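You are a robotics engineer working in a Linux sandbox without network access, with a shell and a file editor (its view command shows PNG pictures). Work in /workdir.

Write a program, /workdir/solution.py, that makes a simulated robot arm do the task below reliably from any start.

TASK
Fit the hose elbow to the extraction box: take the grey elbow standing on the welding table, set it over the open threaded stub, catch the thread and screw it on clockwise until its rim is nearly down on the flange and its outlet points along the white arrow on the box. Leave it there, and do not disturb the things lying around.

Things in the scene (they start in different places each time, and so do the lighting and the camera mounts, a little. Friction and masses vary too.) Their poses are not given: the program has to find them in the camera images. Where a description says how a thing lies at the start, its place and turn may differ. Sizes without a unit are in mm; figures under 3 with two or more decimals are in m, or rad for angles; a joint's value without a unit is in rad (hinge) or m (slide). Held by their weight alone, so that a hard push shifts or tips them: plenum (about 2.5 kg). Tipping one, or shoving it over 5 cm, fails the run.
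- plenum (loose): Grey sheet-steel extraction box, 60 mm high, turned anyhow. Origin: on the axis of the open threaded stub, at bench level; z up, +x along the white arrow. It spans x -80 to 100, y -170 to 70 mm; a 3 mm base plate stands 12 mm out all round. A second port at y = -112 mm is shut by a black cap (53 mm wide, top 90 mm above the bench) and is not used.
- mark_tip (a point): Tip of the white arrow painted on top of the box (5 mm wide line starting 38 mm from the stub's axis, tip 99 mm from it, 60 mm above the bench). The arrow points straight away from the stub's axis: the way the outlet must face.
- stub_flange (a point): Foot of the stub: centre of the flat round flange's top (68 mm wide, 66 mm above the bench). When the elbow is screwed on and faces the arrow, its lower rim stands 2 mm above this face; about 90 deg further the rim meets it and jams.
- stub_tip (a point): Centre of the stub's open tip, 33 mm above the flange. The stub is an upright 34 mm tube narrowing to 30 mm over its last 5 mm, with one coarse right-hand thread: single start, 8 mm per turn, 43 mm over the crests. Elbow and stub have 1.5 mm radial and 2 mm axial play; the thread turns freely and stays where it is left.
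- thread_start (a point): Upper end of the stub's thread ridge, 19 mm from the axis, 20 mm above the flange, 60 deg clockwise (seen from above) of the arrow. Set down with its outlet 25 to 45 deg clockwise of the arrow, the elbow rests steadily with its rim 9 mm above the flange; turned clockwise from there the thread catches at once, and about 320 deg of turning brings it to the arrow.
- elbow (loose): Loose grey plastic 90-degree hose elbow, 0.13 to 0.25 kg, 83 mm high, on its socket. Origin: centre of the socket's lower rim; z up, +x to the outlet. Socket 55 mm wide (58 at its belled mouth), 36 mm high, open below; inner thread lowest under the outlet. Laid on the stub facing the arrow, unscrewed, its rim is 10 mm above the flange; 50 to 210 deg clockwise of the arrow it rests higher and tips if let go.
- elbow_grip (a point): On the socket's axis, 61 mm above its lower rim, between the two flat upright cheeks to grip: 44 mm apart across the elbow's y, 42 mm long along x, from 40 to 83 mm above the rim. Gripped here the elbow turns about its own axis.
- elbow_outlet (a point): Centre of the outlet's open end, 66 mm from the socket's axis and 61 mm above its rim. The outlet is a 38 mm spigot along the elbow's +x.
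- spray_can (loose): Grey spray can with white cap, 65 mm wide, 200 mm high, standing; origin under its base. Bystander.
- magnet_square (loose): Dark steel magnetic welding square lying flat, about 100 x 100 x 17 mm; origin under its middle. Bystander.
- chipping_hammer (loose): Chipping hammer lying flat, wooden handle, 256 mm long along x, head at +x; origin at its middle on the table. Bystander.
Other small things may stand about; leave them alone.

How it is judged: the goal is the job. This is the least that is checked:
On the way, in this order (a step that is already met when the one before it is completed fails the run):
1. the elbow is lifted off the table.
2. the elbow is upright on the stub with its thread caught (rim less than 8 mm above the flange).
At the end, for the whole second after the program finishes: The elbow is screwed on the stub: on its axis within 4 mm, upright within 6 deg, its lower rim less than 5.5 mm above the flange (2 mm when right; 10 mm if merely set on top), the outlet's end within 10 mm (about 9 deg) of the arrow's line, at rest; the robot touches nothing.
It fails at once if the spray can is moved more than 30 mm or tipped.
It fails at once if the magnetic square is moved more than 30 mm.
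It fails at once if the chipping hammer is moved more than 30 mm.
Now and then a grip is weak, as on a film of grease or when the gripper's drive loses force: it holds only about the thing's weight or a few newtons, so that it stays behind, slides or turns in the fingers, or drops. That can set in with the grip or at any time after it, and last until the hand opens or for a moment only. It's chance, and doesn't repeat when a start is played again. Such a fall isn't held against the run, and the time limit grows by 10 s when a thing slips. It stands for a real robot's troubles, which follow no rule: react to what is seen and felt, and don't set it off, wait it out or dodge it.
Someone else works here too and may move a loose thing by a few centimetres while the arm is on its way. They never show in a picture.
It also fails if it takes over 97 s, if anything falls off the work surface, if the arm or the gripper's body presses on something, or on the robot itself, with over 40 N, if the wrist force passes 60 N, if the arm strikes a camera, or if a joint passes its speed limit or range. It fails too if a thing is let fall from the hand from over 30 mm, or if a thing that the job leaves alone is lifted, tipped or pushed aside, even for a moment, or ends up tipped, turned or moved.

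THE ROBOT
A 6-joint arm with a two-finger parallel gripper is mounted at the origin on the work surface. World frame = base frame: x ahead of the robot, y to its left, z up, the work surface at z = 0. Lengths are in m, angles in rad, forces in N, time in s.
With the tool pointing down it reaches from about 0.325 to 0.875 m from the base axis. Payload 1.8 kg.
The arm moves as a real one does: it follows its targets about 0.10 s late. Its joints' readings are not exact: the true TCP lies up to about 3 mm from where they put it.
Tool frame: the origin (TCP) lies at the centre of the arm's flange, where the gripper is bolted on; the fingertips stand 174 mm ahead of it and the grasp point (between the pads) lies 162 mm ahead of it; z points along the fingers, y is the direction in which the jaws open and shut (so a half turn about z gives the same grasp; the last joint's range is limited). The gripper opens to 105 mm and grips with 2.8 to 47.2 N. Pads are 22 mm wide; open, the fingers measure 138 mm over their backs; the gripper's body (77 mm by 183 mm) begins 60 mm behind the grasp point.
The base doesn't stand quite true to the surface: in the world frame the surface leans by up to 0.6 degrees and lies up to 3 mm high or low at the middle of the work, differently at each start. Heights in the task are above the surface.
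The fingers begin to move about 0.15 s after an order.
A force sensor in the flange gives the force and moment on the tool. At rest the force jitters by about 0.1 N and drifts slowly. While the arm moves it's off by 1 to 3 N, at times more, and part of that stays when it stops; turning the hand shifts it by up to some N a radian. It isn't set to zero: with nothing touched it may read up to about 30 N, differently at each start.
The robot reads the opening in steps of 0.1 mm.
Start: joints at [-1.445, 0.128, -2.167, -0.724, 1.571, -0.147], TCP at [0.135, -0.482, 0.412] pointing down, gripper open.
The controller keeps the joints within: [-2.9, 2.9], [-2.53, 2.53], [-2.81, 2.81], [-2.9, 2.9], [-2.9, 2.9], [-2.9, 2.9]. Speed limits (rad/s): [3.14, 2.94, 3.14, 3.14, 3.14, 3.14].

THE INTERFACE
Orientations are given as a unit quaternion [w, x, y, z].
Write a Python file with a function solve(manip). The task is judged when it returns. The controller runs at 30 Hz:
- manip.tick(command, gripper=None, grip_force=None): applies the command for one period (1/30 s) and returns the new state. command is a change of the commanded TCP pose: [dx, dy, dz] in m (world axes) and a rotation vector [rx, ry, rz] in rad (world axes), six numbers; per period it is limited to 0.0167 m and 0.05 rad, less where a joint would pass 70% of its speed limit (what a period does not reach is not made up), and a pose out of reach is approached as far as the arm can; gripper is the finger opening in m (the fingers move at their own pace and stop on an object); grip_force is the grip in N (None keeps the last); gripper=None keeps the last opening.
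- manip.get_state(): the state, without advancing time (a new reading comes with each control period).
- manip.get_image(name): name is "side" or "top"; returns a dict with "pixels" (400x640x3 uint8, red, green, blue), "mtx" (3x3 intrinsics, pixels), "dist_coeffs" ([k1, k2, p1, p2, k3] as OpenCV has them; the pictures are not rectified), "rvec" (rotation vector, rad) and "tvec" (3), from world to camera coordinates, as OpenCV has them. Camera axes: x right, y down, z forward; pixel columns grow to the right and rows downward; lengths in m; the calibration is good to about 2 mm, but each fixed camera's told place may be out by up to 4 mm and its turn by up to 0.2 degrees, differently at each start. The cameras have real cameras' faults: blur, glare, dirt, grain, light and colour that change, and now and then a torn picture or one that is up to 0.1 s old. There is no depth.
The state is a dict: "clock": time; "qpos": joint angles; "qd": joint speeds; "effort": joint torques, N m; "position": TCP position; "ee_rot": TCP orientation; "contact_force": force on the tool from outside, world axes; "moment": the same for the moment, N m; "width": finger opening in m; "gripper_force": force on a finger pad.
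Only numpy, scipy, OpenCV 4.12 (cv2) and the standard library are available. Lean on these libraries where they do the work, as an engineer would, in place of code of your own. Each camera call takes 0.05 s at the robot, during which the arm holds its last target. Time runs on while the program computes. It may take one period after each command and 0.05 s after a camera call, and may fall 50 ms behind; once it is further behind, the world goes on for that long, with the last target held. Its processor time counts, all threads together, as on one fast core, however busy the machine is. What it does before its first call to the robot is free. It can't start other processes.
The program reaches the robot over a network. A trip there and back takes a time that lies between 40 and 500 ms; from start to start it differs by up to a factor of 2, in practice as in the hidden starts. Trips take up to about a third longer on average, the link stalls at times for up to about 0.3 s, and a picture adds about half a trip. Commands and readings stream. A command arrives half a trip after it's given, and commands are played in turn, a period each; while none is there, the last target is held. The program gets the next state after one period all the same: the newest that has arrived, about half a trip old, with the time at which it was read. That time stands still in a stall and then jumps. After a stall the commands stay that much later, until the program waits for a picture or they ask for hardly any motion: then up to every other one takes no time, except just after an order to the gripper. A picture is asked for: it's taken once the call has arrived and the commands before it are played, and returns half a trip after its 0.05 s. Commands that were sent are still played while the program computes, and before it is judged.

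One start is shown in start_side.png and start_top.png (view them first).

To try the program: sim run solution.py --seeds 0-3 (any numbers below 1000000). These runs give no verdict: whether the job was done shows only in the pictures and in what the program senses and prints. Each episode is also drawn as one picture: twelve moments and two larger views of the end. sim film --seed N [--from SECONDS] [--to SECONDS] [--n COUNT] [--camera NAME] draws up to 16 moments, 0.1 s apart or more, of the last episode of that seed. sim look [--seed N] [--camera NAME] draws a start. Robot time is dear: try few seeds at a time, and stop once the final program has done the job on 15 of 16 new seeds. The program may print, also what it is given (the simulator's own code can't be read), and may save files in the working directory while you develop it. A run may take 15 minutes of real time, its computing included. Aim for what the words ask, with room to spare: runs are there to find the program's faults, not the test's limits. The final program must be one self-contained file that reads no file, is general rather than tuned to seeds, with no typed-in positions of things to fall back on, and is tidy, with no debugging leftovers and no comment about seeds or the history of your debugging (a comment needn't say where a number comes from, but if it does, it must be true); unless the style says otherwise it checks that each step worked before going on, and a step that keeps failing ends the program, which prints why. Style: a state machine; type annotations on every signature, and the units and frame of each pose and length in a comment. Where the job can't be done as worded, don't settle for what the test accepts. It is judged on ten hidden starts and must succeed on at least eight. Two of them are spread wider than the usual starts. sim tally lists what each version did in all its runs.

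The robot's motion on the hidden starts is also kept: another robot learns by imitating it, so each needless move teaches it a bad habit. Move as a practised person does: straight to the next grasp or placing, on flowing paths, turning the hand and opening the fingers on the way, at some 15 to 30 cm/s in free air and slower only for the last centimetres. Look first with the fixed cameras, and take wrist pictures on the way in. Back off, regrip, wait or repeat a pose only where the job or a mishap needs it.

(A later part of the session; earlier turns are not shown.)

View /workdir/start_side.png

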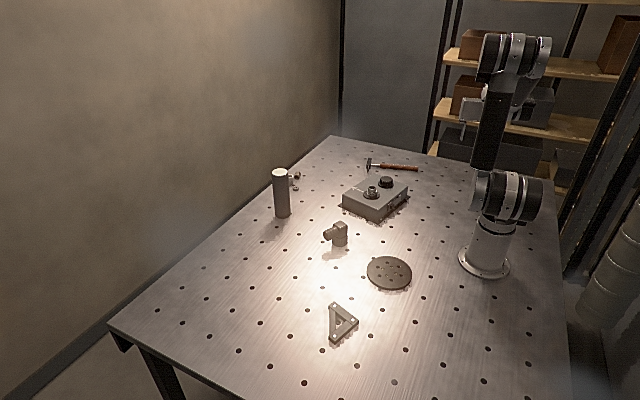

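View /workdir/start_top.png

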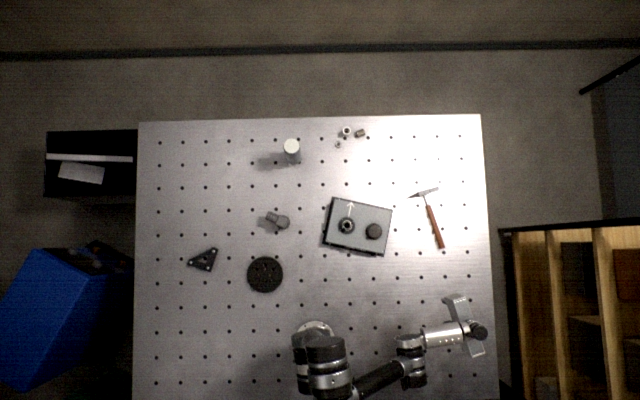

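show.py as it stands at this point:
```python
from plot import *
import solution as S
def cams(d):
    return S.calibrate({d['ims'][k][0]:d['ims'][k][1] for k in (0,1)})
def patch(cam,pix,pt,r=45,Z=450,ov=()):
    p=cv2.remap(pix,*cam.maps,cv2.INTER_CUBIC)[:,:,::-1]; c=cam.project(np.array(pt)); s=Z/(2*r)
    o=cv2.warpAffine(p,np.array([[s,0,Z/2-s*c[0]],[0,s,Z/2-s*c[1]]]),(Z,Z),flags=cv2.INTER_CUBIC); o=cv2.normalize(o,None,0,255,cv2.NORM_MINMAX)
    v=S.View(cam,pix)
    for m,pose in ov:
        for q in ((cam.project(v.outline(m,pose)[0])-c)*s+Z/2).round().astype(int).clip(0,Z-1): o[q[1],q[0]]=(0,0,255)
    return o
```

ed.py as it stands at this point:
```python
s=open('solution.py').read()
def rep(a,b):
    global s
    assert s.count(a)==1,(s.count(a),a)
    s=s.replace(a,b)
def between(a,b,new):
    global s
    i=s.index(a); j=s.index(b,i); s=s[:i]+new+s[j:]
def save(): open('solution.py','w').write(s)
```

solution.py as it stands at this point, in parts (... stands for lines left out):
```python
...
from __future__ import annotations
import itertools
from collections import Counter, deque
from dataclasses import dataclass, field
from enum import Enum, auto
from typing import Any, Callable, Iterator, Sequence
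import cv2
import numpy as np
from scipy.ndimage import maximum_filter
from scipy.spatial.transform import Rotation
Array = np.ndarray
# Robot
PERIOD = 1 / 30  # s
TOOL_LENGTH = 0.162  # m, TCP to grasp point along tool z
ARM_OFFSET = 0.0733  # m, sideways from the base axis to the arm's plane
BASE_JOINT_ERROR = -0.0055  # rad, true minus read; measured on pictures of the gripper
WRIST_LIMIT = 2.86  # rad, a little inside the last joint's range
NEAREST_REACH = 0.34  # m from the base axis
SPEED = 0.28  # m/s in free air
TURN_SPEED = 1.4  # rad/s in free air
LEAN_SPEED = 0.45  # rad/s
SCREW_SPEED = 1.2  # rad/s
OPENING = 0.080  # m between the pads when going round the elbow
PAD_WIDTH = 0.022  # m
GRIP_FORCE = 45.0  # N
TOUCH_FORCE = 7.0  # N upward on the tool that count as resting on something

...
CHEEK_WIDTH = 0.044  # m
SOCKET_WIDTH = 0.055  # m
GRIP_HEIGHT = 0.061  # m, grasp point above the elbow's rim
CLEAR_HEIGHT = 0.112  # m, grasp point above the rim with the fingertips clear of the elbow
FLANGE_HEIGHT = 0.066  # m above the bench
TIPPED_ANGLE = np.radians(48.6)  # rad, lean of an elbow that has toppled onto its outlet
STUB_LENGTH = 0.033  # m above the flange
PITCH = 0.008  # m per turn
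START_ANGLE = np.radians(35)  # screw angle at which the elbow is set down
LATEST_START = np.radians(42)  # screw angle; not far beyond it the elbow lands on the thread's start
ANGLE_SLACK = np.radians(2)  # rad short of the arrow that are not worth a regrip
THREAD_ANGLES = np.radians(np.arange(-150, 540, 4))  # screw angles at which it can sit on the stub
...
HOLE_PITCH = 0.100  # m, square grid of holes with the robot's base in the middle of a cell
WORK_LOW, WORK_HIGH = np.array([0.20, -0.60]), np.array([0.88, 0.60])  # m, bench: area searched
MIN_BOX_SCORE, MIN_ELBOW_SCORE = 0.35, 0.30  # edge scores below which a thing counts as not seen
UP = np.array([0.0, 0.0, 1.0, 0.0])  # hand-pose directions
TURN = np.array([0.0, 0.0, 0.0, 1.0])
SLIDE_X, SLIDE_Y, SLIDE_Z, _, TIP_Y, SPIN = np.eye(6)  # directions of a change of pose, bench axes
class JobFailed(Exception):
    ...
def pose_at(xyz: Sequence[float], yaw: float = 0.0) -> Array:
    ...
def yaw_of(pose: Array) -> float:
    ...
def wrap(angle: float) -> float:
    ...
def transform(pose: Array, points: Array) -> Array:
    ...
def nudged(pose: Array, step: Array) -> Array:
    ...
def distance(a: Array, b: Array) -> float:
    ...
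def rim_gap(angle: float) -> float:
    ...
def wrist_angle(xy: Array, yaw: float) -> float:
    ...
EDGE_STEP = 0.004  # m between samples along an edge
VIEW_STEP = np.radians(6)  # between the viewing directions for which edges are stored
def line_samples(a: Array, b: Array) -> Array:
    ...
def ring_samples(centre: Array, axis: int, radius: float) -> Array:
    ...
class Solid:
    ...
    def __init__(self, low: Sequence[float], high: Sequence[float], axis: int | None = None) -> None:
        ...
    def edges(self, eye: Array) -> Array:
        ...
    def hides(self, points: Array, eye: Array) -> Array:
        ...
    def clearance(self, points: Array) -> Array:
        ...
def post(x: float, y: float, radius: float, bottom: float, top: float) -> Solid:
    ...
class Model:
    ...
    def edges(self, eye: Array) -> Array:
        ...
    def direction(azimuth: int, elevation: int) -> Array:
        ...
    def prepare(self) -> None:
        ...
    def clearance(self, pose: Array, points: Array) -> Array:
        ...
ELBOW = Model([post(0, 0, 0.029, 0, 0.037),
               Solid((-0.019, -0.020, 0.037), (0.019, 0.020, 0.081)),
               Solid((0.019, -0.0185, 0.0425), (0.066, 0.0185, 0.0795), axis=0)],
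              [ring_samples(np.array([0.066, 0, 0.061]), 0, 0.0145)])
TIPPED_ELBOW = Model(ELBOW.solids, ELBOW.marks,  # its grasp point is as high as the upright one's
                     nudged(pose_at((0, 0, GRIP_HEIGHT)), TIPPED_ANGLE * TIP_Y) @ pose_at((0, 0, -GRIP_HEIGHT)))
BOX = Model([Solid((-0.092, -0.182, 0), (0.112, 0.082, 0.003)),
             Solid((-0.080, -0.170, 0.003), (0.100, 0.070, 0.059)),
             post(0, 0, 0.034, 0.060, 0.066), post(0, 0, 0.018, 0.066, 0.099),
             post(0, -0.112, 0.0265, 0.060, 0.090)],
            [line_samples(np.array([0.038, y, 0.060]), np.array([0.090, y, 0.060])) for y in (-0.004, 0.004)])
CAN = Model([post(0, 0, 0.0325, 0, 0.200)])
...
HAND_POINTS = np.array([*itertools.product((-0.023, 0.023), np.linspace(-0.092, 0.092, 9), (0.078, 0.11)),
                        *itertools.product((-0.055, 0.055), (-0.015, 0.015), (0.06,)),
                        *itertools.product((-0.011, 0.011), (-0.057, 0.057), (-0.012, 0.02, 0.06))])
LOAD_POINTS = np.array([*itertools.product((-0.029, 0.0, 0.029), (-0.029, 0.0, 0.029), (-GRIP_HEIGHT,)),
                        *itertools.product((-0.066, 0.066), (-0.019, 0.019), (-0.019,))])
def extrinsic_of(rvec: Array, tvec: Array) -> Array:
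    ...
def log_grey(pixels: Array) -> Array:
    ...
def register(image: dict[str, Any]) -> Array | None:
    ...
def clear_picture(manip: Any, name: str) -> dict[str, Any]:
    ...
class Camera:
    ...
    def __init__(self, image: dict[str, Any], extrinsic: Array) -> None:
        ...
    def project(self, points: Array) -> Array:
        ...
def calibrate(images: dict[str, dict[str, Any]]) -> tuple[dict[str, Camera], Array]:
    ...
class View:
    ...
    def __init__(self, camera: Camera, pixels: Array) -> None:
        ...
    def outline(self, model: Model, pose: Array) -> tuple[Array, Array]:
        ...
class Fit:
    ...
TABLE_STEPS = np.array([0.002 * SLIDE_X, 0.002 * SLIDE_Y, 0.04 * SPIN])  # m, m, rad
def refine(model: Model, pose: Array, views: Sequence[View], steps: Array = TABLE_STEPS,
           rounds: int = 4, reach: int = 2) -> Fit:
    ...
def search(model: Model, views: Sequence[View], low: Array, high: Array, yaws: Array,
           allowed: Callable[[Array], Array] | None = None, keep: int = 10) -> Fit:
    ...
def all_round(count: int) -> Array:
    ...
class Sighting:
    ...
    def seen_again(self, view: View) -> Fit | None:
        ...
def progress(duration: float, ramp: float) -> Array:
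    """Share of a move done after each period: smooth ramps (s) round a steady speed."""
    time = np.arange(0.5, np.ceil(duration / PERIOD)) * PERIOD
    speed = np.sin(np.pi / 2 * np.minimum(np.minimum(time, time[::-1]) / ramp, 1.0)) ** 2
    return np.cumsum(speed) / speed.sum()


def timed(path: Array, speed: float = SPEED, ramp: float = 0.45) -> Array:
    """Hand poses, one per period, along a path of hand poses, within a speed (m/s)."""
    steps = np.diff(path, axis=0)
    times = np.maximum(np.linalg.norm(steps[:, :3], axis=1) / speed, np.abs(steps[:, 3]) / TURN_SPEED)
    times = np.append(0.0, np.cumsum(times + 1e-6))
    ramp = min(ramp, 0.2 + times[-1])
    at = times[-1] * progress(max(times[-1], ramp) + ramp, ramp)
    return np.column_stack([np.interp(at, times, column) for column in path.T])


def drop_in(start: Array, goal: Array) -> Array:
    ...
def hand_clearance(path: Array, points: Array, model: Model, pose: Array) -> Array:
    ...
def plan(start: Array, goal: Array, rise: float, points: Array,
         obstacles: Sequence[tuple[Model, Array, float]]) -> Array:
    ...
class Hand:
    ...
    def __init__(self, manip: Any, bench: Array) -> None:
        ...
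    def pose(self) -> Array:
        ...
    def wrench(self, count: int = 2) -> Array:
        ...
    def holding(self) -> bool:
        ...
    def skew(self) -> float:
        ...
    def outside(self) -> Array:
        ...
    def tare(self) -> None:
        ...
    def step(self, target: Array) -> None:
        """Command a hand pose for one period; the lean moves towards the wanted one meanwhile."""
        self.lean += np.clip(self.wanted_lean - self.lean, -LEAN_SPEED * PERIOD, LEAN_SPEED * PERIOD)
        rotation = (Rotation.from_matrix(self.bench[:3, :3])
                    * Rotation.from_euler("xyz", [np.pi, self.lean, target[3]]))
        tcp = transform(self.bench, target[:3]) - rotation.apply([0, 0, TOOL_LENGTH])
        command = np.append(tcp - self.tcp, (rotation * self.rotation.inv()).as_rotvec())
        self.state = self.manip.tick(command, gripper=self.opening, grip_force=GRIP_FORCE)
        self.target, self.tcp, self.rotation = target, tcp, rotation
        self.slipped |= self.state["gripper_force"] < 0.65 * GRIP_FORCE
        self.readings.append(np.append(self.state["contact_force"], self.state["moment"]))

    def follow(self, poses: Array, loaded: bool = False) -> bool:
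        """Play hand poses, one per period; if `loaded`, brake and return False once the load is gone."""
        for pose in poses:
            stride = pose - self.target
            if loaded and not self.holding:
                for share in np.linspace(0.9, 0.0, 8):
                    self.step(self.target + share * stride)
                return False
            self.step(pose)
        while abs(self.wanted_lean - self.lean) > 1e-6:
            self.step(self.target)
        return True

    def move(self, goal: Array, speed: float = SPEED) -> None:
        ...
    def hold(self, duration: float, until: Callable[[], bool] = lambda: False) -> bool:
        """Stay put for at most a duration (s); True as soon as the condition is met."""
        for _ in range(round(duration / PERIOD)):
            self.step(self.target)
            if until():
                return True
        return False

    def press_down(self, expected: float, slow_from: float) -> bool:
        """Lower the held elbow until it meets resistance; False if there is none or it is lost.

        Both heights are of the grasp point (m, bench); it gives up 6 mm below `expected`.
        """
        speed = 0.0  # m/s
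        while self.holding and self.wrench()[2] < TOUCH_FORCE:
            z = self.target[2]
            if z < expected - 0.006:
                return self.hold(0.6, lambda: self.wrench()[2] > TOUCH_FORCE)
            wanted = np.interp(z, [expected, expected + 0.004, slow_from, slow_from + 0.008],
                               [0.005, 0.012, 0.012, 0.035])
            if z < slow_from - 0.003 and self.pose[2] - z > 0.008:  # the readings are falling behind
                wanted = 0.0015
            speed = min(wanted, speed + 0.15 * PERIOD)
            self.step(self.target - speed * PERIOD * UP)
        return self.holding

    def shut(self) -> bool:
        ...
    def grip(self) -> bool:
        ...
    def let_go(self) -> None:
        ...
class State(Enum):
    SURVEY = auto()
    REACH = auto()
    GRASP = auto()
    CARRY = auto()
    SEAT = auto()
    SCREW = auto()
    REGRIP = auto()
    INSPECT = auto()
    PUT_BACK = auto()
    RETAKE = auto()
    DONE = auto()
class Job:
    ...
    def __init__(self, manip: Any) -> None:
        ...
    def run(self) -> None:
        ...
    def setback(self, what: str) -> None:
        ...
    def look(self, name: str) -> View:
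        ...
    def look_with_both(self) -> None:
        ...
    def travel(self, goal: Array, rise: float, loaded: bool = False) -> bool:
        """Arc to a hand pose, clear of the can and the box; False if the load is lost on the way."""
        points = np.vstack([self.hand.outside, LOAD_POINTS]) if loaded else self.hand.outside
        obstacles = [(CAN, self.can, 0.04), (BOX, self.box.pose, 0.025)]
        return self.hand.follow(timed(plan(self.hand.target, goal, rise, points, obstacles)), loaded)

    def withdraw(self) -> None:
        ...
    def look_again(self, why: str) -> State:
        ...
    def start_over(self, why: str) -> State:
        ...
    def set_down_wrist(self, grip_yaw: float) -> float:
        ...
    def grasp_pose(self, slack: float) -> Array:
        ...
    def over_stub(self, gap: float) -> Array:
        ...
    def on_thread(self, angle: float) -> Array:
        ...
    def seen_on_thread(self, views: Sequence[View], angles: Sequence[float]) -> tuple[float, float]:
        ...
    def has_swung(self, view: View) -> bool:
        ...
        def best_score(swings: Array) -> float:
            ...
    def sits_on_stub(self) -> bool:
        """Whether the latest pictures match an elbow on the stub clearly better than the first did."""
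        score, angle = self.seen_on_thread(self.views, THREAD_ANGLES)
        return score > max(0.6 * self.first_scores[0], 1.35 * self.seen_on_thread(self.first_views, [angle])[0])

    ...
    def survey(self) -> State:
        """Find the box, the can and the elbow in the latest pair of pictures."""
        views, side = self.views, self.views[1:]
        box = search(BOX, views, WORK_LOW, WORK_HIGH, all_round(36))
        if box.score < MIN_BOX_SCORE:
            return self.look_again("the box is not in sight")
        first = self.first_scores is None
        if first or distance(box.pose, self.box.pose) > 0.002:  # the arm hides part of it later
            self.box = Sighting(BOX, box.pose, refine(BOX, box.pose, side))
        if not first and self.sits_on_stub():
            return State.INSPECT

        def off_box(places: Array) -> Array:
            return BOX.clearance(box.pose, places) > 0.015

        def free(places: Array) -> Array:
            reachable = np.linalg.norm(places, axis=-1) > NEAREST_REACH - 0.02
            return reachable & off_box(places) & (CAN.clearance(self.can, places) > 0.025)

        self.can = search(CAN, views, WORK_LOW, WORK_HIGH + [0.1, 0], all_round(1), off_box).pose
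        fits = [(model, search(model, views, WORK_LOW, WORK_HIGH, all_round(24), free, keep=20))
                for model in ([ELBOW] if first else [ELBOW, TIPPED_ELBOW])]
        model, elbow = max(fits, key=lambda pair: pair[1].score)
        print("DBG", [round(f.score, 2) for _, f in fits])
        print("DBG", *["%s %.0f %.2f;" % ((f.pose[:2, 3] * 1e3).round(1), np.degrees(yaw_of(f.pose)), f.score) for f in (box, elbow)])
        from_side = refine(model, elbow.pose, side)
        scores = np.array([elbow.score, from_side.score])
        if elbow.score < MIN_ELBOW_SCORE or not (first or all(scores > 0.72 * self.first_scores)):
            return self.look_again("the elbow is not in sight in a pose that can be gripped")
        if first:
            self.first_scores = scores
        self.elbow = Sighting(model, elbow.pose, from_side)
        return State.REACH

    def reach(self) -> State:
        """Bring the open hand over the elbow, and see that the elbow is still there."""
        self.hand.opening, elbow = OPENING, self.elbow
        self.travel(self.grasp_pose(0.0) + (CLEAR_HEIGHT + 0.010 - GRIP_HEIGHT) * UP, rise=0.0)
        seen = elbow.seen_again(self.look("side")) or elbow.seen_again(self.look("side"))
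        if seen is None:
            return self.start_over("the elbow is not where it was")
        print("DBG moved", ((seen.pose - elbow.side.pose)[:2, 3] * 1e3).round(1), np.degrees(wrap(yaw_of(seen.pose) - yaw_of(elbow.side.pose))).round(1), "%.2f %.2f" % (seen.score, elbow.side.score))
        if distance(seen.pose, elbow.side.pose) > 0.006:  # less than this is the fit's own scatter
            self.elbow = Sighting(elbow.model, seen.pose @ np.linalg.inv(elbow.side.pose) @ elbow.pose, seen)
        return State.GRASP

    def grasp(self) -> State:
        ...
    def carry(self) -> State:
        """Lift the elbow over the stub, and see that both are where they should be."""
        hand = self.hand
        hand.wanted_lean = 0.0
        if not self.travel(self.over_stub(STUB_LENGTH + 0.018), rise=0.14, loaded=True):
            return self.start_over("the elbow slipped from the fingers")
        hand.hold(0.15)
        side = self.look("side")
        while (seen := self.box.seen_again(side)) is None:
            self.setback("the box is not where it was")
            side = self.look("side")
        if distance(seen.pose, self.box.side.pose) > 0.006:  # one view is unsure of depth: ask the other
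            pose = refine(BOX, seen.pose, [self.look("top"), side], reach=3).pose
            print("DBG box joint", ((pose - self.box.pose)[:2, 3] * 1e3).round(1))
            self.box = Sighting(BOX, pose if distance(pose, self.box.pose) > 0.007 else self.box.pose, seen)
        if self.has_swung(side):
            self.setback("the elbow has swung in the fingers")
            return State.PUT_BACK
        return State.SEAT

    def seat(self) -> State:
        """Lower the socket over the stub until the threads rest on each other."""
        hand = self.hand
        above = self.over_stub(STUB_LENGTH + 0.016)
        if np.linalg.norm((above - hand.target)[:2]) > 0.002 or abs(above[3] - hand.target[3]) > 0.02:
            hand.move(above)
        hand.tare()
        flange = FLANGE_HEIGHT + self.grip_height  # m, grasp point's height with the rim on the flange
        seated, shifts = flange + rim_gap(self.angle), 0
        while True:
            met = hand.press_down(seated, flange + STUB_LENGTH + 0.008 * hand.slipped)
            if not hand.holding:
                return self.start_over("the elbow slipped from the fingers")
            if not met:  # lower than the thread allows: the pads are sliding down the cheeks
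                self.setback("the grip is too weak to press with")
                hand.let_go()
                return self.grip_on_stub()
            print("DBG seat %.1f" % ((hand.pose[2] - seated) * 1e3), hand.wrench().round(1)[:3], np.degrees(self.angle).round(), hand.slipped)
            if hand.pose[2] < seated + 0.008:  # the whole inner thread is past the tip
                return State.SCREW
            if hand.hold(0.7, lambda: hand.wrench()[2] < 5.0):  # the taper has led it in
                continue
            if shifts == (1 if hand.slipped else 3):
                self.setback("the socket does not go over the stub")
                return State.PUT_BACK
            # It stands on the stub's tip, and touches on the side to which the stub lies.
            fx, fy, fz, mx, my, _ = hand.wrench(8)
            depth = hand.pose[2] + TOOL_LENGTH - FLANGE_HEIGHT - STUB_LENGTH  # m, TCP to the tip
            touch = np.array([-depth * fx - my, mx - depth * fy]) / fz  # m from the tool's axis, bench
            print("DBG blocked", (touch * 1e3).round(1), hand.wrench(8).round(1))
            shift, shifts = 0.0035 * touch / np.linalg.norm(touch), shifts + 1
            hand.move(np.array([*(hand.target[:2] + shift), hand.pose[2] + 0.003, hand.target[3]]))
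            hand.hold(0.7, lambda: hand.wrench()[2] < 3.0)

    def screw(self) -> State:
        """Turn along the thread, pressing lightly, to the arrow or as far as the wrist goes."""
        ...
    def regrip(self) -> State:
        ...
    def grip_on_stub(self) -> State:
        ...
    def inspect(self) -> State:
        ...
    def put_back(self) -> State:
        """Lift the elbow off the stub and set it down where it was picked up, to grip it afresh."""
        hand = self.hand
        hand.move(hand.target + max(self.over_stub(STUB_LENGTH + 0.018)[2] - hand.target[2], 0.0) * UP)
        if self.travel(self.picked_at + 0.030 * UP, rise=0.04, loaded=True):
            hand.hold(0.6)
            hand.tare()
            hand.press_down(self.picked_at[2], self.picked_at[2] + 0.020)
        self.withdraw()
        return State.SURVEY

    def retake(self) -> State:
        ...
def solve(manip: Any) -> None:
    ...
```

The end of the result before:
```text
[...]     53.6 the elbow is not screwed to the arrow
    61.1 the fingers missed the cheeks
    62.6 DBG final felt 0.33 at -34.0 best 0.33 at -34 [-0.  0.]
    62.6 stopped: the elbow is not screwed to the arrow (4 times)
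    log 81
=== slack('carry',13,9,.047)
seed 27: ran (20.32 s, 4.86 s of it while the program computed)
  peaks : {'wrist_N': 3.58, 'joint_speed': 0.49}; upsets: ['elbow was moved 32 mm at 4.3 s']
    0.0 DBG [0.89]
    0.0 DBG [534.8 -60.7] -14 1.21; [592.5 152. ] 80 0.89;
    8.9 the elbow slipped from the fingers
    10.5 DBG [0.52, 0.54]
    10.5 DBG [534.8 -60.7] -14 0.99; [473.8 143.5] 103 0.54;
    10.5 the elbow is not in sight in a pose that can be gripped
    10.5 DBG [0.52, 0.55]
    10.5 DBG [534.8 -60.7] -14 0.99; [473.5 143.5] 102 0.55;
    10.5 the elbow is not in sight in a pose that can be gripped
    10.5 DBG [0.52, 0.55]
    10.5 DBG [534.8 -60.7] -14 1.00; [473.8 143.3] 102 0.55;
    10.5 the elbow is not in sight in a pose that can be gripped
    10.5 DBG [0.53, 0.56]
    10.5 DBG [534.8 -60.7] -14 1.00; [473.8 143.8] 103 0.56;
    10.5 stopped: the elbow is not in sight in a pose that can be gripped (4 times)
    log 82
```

```bash
cd /workdir; python3 - <<'E'
from show import *
np.set_printoptions(precision=2,suppress=True,linewidth=200)
d=L(81); C,b=cams(d); print([(i,n) for i,n in d['notes'] if 'DBG' not in n][:14])
T=d['ticks']; cmd=np.cumsum([x[0][:3] for x in T],0)+T[0][2]['position']
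for i in range(400,720,10): s=T[i][2]; print('%.1f'%s['clock'],s['qpos'],s['qd'],(s['position']-cmd[i-13])*1e3,s['width'])
o=[patch(C[n],im['pixels'],(.55,.1,.05),r=45,Z=450) for n,im,_,_ in d['ims'][4:7]]+[patch(C['side'],d['ims'][7][1]['pixels'],(.58,-.22,.13),r=45,Z=450)]
d=L(82); C,b=cams(d)
o2=[patch(C[n],im['pixels'],(.55,.12,.05),r=55,Z=450) for n,im,_,_ in d['ims'][-4:]]
cv2.imwrite('b.png',np.vstack([np.hstack(o),np.hstack(o2)]))
E
```

View /workdir/b.png

```text
[(0, 'survey'), (0, 'reach'), (97, 'grasp'), (144, 'carry'), (215, 'the elbow has swung in the fingers'), (215, 'put_back'), (423, 'survey'), (423, 'reach'), (480, 'grasp'), (526, 'carry'), (597, 'seat'), (701, 'the socket does not go over the stub'), (701, 'put_back'), (869, 'survey')]
15.7 [ 0.09  0.72 -2.06 -1.19  1.58  2.31] [-0.   -0.28 -0.    0.36  0.    0.  ] [ -0.62   2.36 -20.48] 0.07991999999999999
16.1 [ 0.05  0.52 -2.06 -0.99  1.58  2.32] [-0.27 -0.59  0.07  0.66 -0.    0.03] [ -4.85  21.32 -24.67] 0.080068
16.4 [-0.07  0.38 -2.01 -0.8   1.58  2.33] [-0.41 -0.28  0.17  0.46  0.    0.01] [ -3.88  28.15 -16.63] 0.080068
18.6 [-0.24  0.36 -1.95 -0.73  1.57  2.31] [-0.   -0.   -0.01 -0.03 -0.    0.  ] [ 0.24 -4.54 -1.06] 0.080068
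19.0 [-0.25  0.36 -2.04 -0.91  1.66  2.28] [ 0.    0.1  -0.48 -0.89  0.34 -0.15] [-4.2   2.3   1.13] 0.080068
19.3 [-0.19  0.47 -2.22 -1.3   1.79  2.22] [ 0.25  0.51 -0.45 -1.19  0.39 -0.16] [-5.74  8.34 -9.38] 0.080068
19.6 [-0.13  0.67 -2.33 -1.67  1.92  2.2 ] [ 0.04  0.52 -0.17 -0.91  0.38 -0.  ] [-2.51  0.31 -7.26] 0.080068
20.0 [-0.15  0.79 -2.36 -1.91  2.05  2.19] [-0.14  0.33 -0.06 -0.64  0.41 -0.01] [-0.44 -5.28  0.15] 0.080068
20.7 [-0.23  1.04 -2.36 -2.29  2.31  2.21] [ 0.   -0.    0.   -0.05  0.04  0.02] [-12.8  -16.13 -20.64] 0.080068
21.0 [-0.23  1.04 -2.36 -2.29  2.31  2.21] [-0.    0.    0.   -0.02  0.    0.  ] [-1.62 -2.37 -3.48] 0.080068
21.4 [-0.23  1.1  -2.34 -2.33  2.31  2.21] [-0.    0.45  0.17 -0.23 -0.    0.  ] [ 0.61 -0.61 -6.69] 0.080068
21.7 [-0.23  1.22 -2.28 -2.39  2.31  2.21] [-0.    0.21  0.1  -0.09 -0.    0.  ] [ 0.16 -0.69 -5.52] 0.080068
22.0 [-0.23  1.23 -2.27 -2.4   2.31  2.21] [-0.  0. -0. -0. -0. -0.] [ 0.1  -0.72  1.39] 0.072224
22.4 [-0.23  1.23 -2.27 -2.4   2.31  2.21] [ 0.  0.  0. -0.  0.  0.] [ 0.1  -0.73  1.4 ] 0.044104
22.7 [-0.22  1.17 -2.29 -2.31  2.25  2.2 ] [ 0.11 -0.66 -0.25  0.72 -0.37 -0.14] [3.93 0.41 5.23] 0.043955999999999995
23.0 [-0.22  0.77 -2.35 -1.76  2.18  1.94] [-0.14 -1.25  0.11  2.19 -0.09 -1.31] [11.08 -6.88 14.03] 0.043808
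23.4 [-0.26  0.49 -2.19 -1.06  2.09  1.45] [-0.09 -0.51  0.71  1.88 -0.5  -1.64] [ -1.46   7.45 -12.28] 0.043808
23.7 [-0.28  0.43 -2.   -0.66  1.9   0.94] [-0.06 -0.02  0.39  0.59 -0.6  -1.44] [ -6.97  10.11 -18.04] 0.043808
24.0 [-0.32  0.43 -1.94 -0.6   1.72  0.44] [-0.16 -0.    0.   -0.23 -0.41 -1.51] [-13.63   7.6  -21.29] 0.043808
24.4 [-0.39  0.45 -1.95 -0.76  1.64 -0.07] [-0.33  0.19 -0.09 -0.57 -0.07 -1.66] [-13.14   2.02 -16.9 ] 0.043808
25.1 [-0.47  0.51 -1.92 -0.79  1.62 -0.39] [-0.01  0.    0.   -0.   -0.   -0.  ] [-12.77   9.99 -21.6 ] 0.043808
25.4 [-0.47  0.51 -1.92 -0.79  1.62 -0.39] [-0.    0.04  0.   -0.   -0.02 -0.  ] [-13.46  13.69 -20.66] 0.043808
25.8 [-0.47  0.53 -1.92 -0.81  1.62 -0.39] [-0.    0.03 -0.03 -0.07 -0.   -0.  ] [-11.9   12.63 -19.94] 0.043808
26.1 [-0.47  0.53 -1.93 -0.83  1.62 -0.39] [ 0.    0.02 -0.   -0.05 -0.    0.  ] [-11.5   12.41 -15.96] 0.043808
26.4 [-0.47  0.54 -1.93 -0.83  1.62 -0.39] [0. 0. 0. 0. 0. 0.] [-11.29  12.3  -14.02] 0.043808
26.8 [-0.47  0.54 -1.93 -0.83  1.62 -0.39] [ 0. -0.  0. -0. -0. -0.] [-11.29  12.3  -14.02] 0.043808
27.1 [-0.47  0.54 -1.93 -0.85  1.62 -0.39] [-0.01  0.05 -0.03 -0.18  0.01 -0.01] [-11.07  12.42 -13.26] 0.043808
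27.4 [-0.47  0.55 -1.93 -0.88  1.62 -0.4 ] [ 0.  0. -0. -0. -0. -0.] [-8.15 11.71 -4.22] 0.043808
27.8 [-0.47  0.55 -1.94 -0.88  1.62 -0.4 ] [-0. -0. -0. -0.  0.  0.] [-8.16 11.72 -4.2 ] 0.043808
28.1 [-0.47  0.55 -1.94 -0.88  1.62 -0.4 ] [-0. -0.  0. -0. -0.  0.] [-8.16 11.72 -4.21] 0.043808
28.4 [-0.47  0.55 -1.94 -0.88  1.62 -0.4 ] [-0. -0.  0. -0. -0.  0.] [-8.16 11.72 -4.21] 0.043808
28.8 [-0.47  0.55 -1.94 -0.88  1.62 -0.4 ] [ 0. -0. -0. -0. -0.  0.] [-8.16 11.72 -4.21] 0.043808
```

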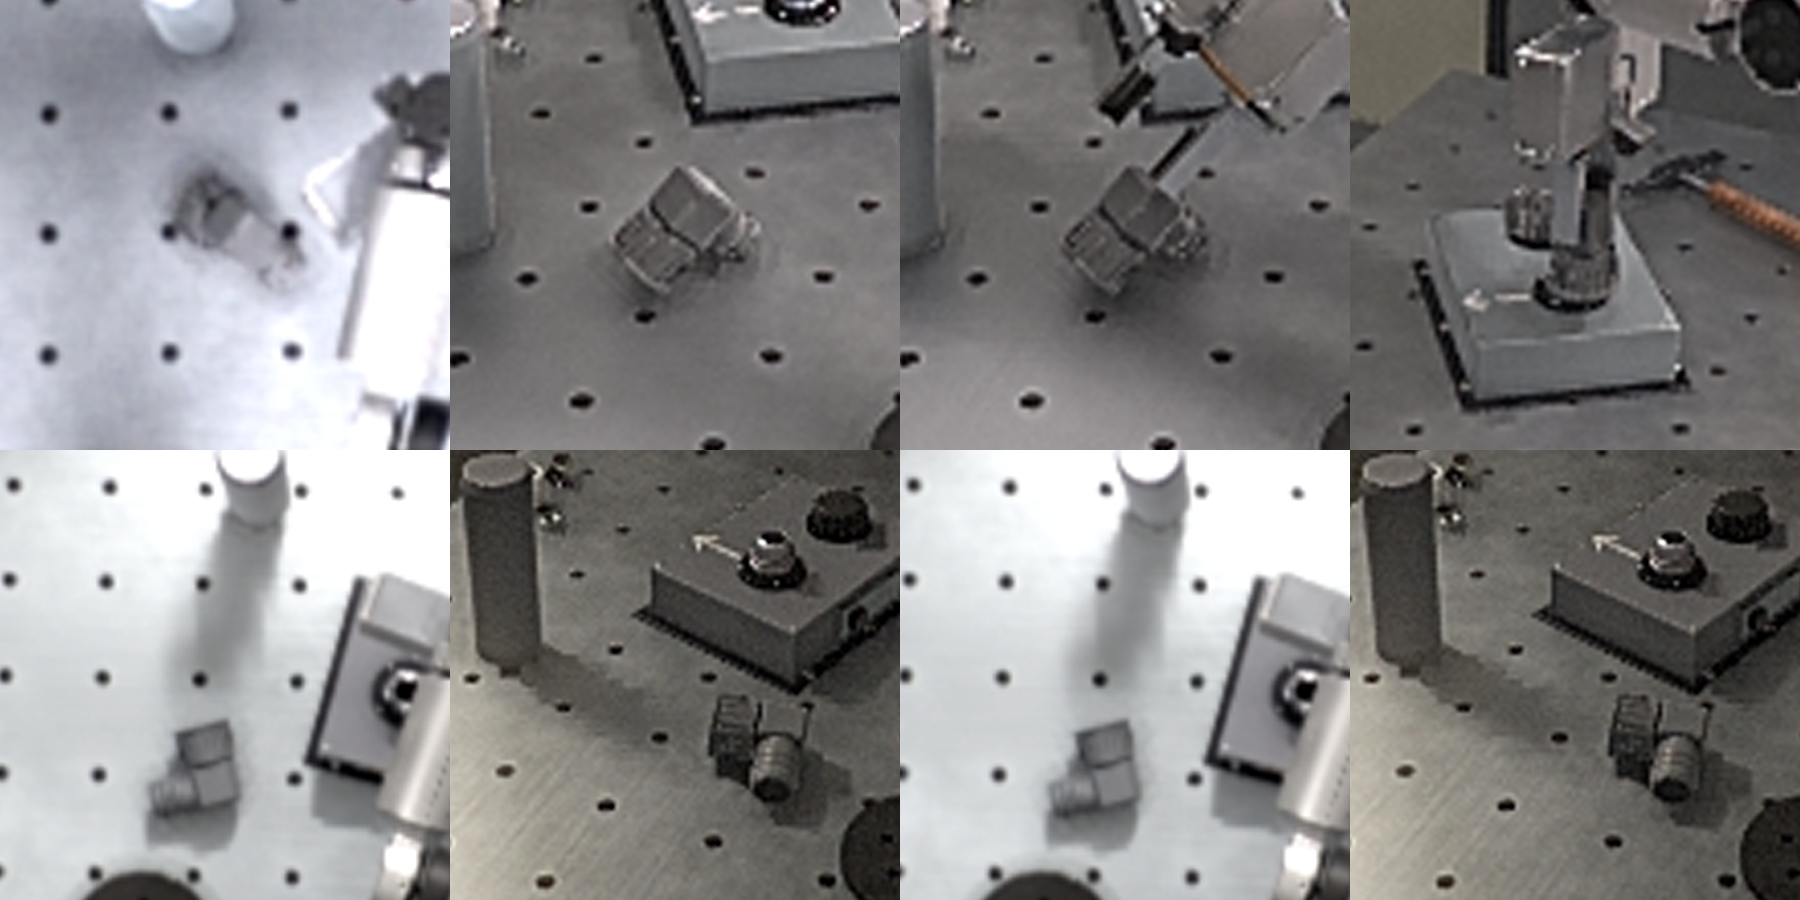

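```bash
cd /workdir; python3 - <<'E'
from show import *
from scipy.spatial.transform import Rotation as R
np.set_printoptions(precision=2,suppress=True,linewidth=200)
best={};E=[]
for k in [*range(24,48),*range(56,81)]:
    d=L(k); T=d['ticks']; qd=np.abs([x[2]['qd'] for x in T])/[3.14,2.94,3.14,3.14,3.14,3.14]
    N=[(i,n) for i,n in d['notes'] if ' ' not in n]
    for (i,n),(j,_) in zip(N,N[1:]+[(len(T),0)]):
        if j>i+10: best[n]=np.maximum(best.get(n,0),qd[i+10:j+10].max(0))
    cmd=np.cumsum([x[0][:3] for x in T],0)+T[0][2]['position']
    for n,im,i,s in d['ims'][2:4]:
        r=R.from_quat(s['ee_rot'],scalar_first=True); c=R.from_euler('xz',[np.pi,T[0][2]['qpos'][0]-T[0][2]['qpos'][5]])
        for x in T[:i]: c=R.from_rotvec(x[0][3:])*c
        E.append([np.linalg.norm(s['position']-cmd[i-1])*1e3,(r*c.inv()).magnitude()*1e3])
for n in best: print(n,best[n])
E=np.array(E); print(np.percentile(E[0::2],[50,90,100],0).T,np.percentile(E[1::2],[50,90,100],0).T)
E
```

```text
reach [0.26 0.31 0.29 0.35 0.03 0.4 ]
grasp [0.22 0.58 0.17 0.62 0.04 0.45]
carry [0.22 0.35 0.14 0.3  0.01 0.58]
seat [0.18 0.2  0.08 0.25 0.07 0.09]
screw [0.19 0.28 0.06 0.3  0.01 0.46]
inspect [0.19 0.27 0.06 0.29 0.   0.02]
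regrip [0.14 0.17 0.05 0.19 0.06 0.45]
retake [0.16 0.16 0.05 0.19 0.04 0.4 ]
put_back [0.15 0.26 0.08 0.25 0.02 0.56]
[[2.84 3.75 4.  ]
 [3.85 4.82 6.37]] [[2.1  3.04 4.67]
 [2.62 3.86 8.06]]
```

```bash
cd /workdir; python3 - <<'E'
from ed import *
import ed
rep("SPEED = 0.28  # m/s in free air\n","SPEED = 0.28  # m/s in free air\nCLIMB_SPEED = 0.20  # m/s up or down; keeps the arm's joints under the controller's cap\n")
rep("LEAN_SPEED = 0.45","LEAN_SPEED = 0.3")
rep('''    times = np.maximum(np.linalg.norm(steps[:, :3], axis=1) / speed, np.abs(steps[:, 3]) / TURN_SPEED)
''','''    times = np.max([np.linalg.norm(steps[:, :3], axis=1) / speed, np.abs(steps[:, 2]) / CLIMB_SPEED,
                    np.abs(steps[:, 3]) / TURN_SPEED], axis=0) * slowdown
''')
between("def timed(","    steps = np.diff",'''def timed(path: Array, speed: float = SPEED, slowdown: float = 1.0) -> Array:
    """Hand poses, one per period, along a path of hand poses: within a speed (m/s), then slowed down."""
''')
rep("ramp = min(ramp, 0.2 + times[-1])","ramp = min(0.45, 0.2 + times[-1])  # s")
rep("        return self.hand.follow(timed(plan(self.hand.target, goal, rise, points, obstacles)), loaded)",
'''        path = plan(self.hand.target, goal, rise, points, obstacles)
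        leaning = self.hand.lean or self.hand.wanted_lean
        return self.hand.follow(timed(path, slowdown=1.8 if leaning else 1.0), loaded)''')
rep("        self.lean += np.clip(self.wanted_lean - self.lean, -LEAN_SPEED * PERIOD, LEAN_SPEED * PERIOD)","        self.lean = np.clip(self.wanted_lean, self.lean - LEAN_SPEED * PERIOD, self.lean + LEAN_SPEED * PERIOD)")
rep("while abs(self.wanted_lean - self.lean) > 1e-6:","while self.lean != self.wanted_lean:")
rep("    def press_down(self, expected: float, slow_from: float) -> bool:",'''    def catch_up(self) -> None:
        """With the arm at rest, make up any part of past commands that the controller cut short."""

        def shortfall() -> Array:
            """Commanded minus read TCP pose (m and rad, world axes)."""
            state = self.manip.get_state()
            read = Rotation.from_quat(state["ee_rot"], scalar_first=True)
            return np.append(self.tcp - state["position"], (self.rotation * read.inv()).as_rotvec())

        if np.linalg.norm(shortfall()[:3]) > 0.008 or np.linalg.norm(shortfall()[3:]) > 0.015:
            self.hold(0.8)
            for command in np.outer(np.diff(progress(0.6, 0.3), prepend=0.0), shortfall()):
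                self.manip.tick(command, gripper=self.opening, grip_force=GRIP_FORCE)
            self.hold(0.5)

    def press_down(self, expected: float, slow_from: float, tare: bool) -> bool:''')
between("        speed = 0.0  # m/s\n","            z = self.target[2]",'''        speed = 0.0  # m/s
        for count in itertools.count():
            if tare and count < 10:  # the first readings are still from free air
                self.tare()
            if not self.holding or self.wrench()[2] > TOUCH_FORCE:
                break
''')
rep("        hand.tare()\n        flange =","        flange =")
rep("        while True:\n            met = hand.press_down(seated, flange + STUB_LENGTH + 0.008 * hand.slipped)","        for attempt in range(8):\n            met = hand.press_down(seated, flange + STUB_LENGTH + 0.008 * hand.slipped, tare=attempt == 0)")
rep('''                self.setback("the socket does not go over the stub")
                return State.PUT_BACK
''','''                break
''')
rep('''            hand.hold(0.7, lambda: hand.wrench()[2] < 3.0)
''','''            hand.hold(0.7, lambda: hand.wrench()[2] < 3.0)
        self.setback("the socket does not go over the stub")
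        return State.PUT_BACK
''')
rep('''            hand.hold(0.6)
            hand.tare()
            hand.press_down(self.picked_at[2], self.picked_at[2] + 0.020)''','''            hand.press_down(self.picked_at[2], self.picked_at[2] + 0.020, tare=True)''')
rep('''            return self.start_over("the elbow is not where it was")
''','''            return self.start_over("the elbow is not where it was")
        self.hand.catch_up()
''')
rep('''        side = self.look("side")
        while (seen''','''        side = self.look("side")
        hand.catch_up()
        while (seen''')
rep('''        if not first and self.sits_on_stub():
            return State.INSPECT
''','')
rep('''            return self.look_again("the elbow is not in sight in a pose''','''            if not first and self.sits_on_stub():
                return State.INSPECT
            return self.look_again("the elbow is not in sight in a pose''')
rep("max(0.6 * self.first_scores[0], 1.35 * self.seen_on_thread(self.first_views, [angle])[0])","max(0.35, 0.6 * self.first_scores[0], 1.35 * bare)")
rep("        return score > max(0.35","        bare, _ = self.seen_on_thread(self.first_views, [angle])\n        return score > max(0.35")
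save()
E
cat >> inj.py <<'E'
def cut():
    def f(o,j):
        for _ in range(4): j.manip.tick([.002,-.002,0,.005,0,0])
        return o(j)
    _wrap(Job,'carry',f)
E
. ./t.sh; t 35 "weak('carry')"; t 39 "cut()"; t 40 "slack('seat',48,30,.06)"
```

```text
=== weak('carry')
seed 35: ran (34.24 s, 1.77 s of it while the program computed)
  peaks : {'wrist_N': 13.98, 'joint_speed': 0.57}; upsets: ['elbow was moved 22 mm at 3.9 s']
    0.0 DBG [0.47]
    0.0 DBG [ 581.  -221.5] 36 1.21; [563.8 145.8] -128 0.47;
    7.7 the elbow slipped from the fingers
    9.3 DBG [0.56, 0.37]
    9.3 DBG [ 581.  -221.5] 36 1.01; [572.5 119.8] -123 0.56;
    21.1 DBG seat 0.2 [-3.4  1.6  7.6] 35.0 False
    24.3 DBG screwed 227 -1.3 3.9 0.043955999999999995 False
    30.2 DBG screwed 360 0.6 1.9 0.043808 False
    31.9 DBG final felt 0.62 at 359.7 best 0.61 at 358 [1. 0.]
    31.9 the elbow is screwed on and faces the arrow
    log 83
=== cut()
seed 39: ran (28.0 s, 0.9 s of it while the program computed)
  peaks : {'wrist_N': 14.75, 'joint_speed': 0.45}
    0.0 DBG [1.03]
    0.0 DBG [ 575.5 -157.5] -16 1.17; [538.8 198.3] -97 1.03;
    14.8 DBG seat -0.8 [-4.9  0.2  8.7] 35.0 False
    19.8 DBG screwed 350 -1.5 4.2 0.043808 False
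    24.1 DBG screwed 360 -0.0 3.7 0.043808 False
    25.7 DBG final felt 0.73 at 359.7 best 0.73 at 358 [1.3 0. ]
    25.7 the elbow is screwed on and faces the arrow
    log 84
=== slack('seat',48,30,.06)
seed 40: ran (35.35 s, 1.92 s of it while the program computed)
  peaks : {'wrist_N': 6.34, 'joint_speed': 0.45}
    0.0 DBG [0.75]
    0.0 DBG [518.  -73.2] -36 1.23; [516.  285.3] -79 0.75;
    12.1 the elbow slipped from the fingers
    13.7 DBG [0.32, 0.39]
    13.7 DBG [518.  -73.2] -35 1.11; [242.3 215.8] -121 0.39;
    13.7 DBG final felt 0.83 at 35.3 best 0.82 at 38 [0. 0.]
    13.7 the elbow is not screwed to the arrow
    26.5 DBG screwed 325 -0.9 4.2 0.044104 False
    31.2 DBG screwed 360 -0.2 5.1 0.043955999999999995 False
    32.8 DBG final felt 0.76 at 360.0 best 0.76 at 362 [0.3 0. ]
    32.8 the elbow is screwed on and faces the arrow
    log 85
```

```bash
cd /workdir; . ./t.sh; t 35 "weak('carry')"; cat > t9.py <<'E'
from solution import *
import types,time
rng=np.random.default_rng(0); out=[]
for n in range(600):
    box=pose_at((rng.uniform(.42,.64),rng.uniform(-.32,.06),0),rng.uniform(-np.pi,np.pi)); can=pose_at((rng.uniform(.66,.82),rng.uniform(.03,.2),0))
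    el=pose_at((rng.uniform(.35,.7),rng.uniform(.08,.46),0),rng.uniform(-np.pi,np.pi))
    if BOX.clearance(box,el[:3,3])<.08 or BOX.clearance(box,can[:3,3])<.06 or distance(el,can)<.11: continue
    j=Job.__new__(Job); j.box=Sighting(BOX,box,None); j.elbow=Sighting(ELBOW,el,None); j.grip_height=.061
    j.hand=types.SimpleNamespace(target=np.array([.135,-.482,.25,-1.298]))
    ob=[(CAN,can,.04),(BOX,box,.025)]; g=j.grasp_pose(0); t=time.time()
    a=plan(j.hand.target,g+.061*UP,0,HAND_POINTS,ob); P=np.vstack([HAND_POINTS,LOAD_POINTS]); b=plan(g,j.over_stub(.051),.14,P,ob); t=time.time()-t
    a,b=timed(a),timed(b)
    w=max(abs(wrist_angle(p,p[3])) for p in [*a,*b])
    out.append([hand_clearance(g[None],HAND_POINTS,CAN,can)[0],hand_clearance(a,HAND_POINTS,CAN,can).min(),hand_clearance(b,P,CAN,can).min(),hand_clearance(b,P,BOX,box).min(),hand_clearance(a,HAND_POINTS,ELBOW,el).min(),min(np.hypot(*a[:,:2].T).min(),np.hypot(*b[:,:2].T).min()),-w,-t,-b[:,2].max(),j.angle])
o=np.array(out); np.set_printoptions(precision=3,suppress=True,linewidth=200); print(len(o),'blocked grasps',(o[:,0]<-.003).sum()); o=o[o[:,0]>0]
print('grasp-can reach-can carry-can carry-box reach-elbow radius -wrist -time -top angle'); print(np.percentile(o,[0,1,5,50],0))
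E
OMP_NUM_THREADS=1 python3 t9.py
```

```text
=== weak('carry')
seed 35: ran (43.52 s, 1.82 s of it while the program computed)
  peaks : {'wrist_N': 13.21, 'joint_speed': 0.58}; upsets: ['elbow was moved 22 mm at 3.9 s']
    0.0 DBG [0.47]
    0.0 DBG [ 581.  -221.5] 36 1.21; [563.8 145.8] -128 0.47;
    9.2 the elbow has swung in the fingers
    9.2 put_back
    16.1 DBG [0.35, 0.54]
    16.1 DBG [ 580.8 -221.5] 36 1.11; [537.5  79.5] -130 0.54;
    30.3 DBG seat 1.9 [-1.6  4.6  7.3] 35.0 False
    33.5 DBG screwed 227 -0.1 4.1 0.044104 False
    39.5 DBG screwed 360 0.3 2.5 0.043955999999999995 False
    41.2 DBG final felt 0.61 at 360.0 best 0.61 at 358 [ 0.2 -0.5]
    41.2 the elbow is screwed on and faces the arrow
    log 86
468 blocked grasps 1
grasp-can reach-can carry-can carry-box reach-elbow radius -wrist -time -top angle
[[ 0.004  0.002 -0.005  0.018  0.03   0.337 -2.86  -0.037 -0.336  0.217]
 [ 0.011  0.008  0.007  0.018  0.03   0.341 -2.86  -0.033 -0.336  0.592]
 [ 0.037  0.029  0.027  0.018  0.03   0.343 -2.86  -0.017 -0.219  0.611]
 [ 0.198  0.159  0.099  0.018  0.03   0.367 -2.07  -0.004 -0.192  0.611]]
```

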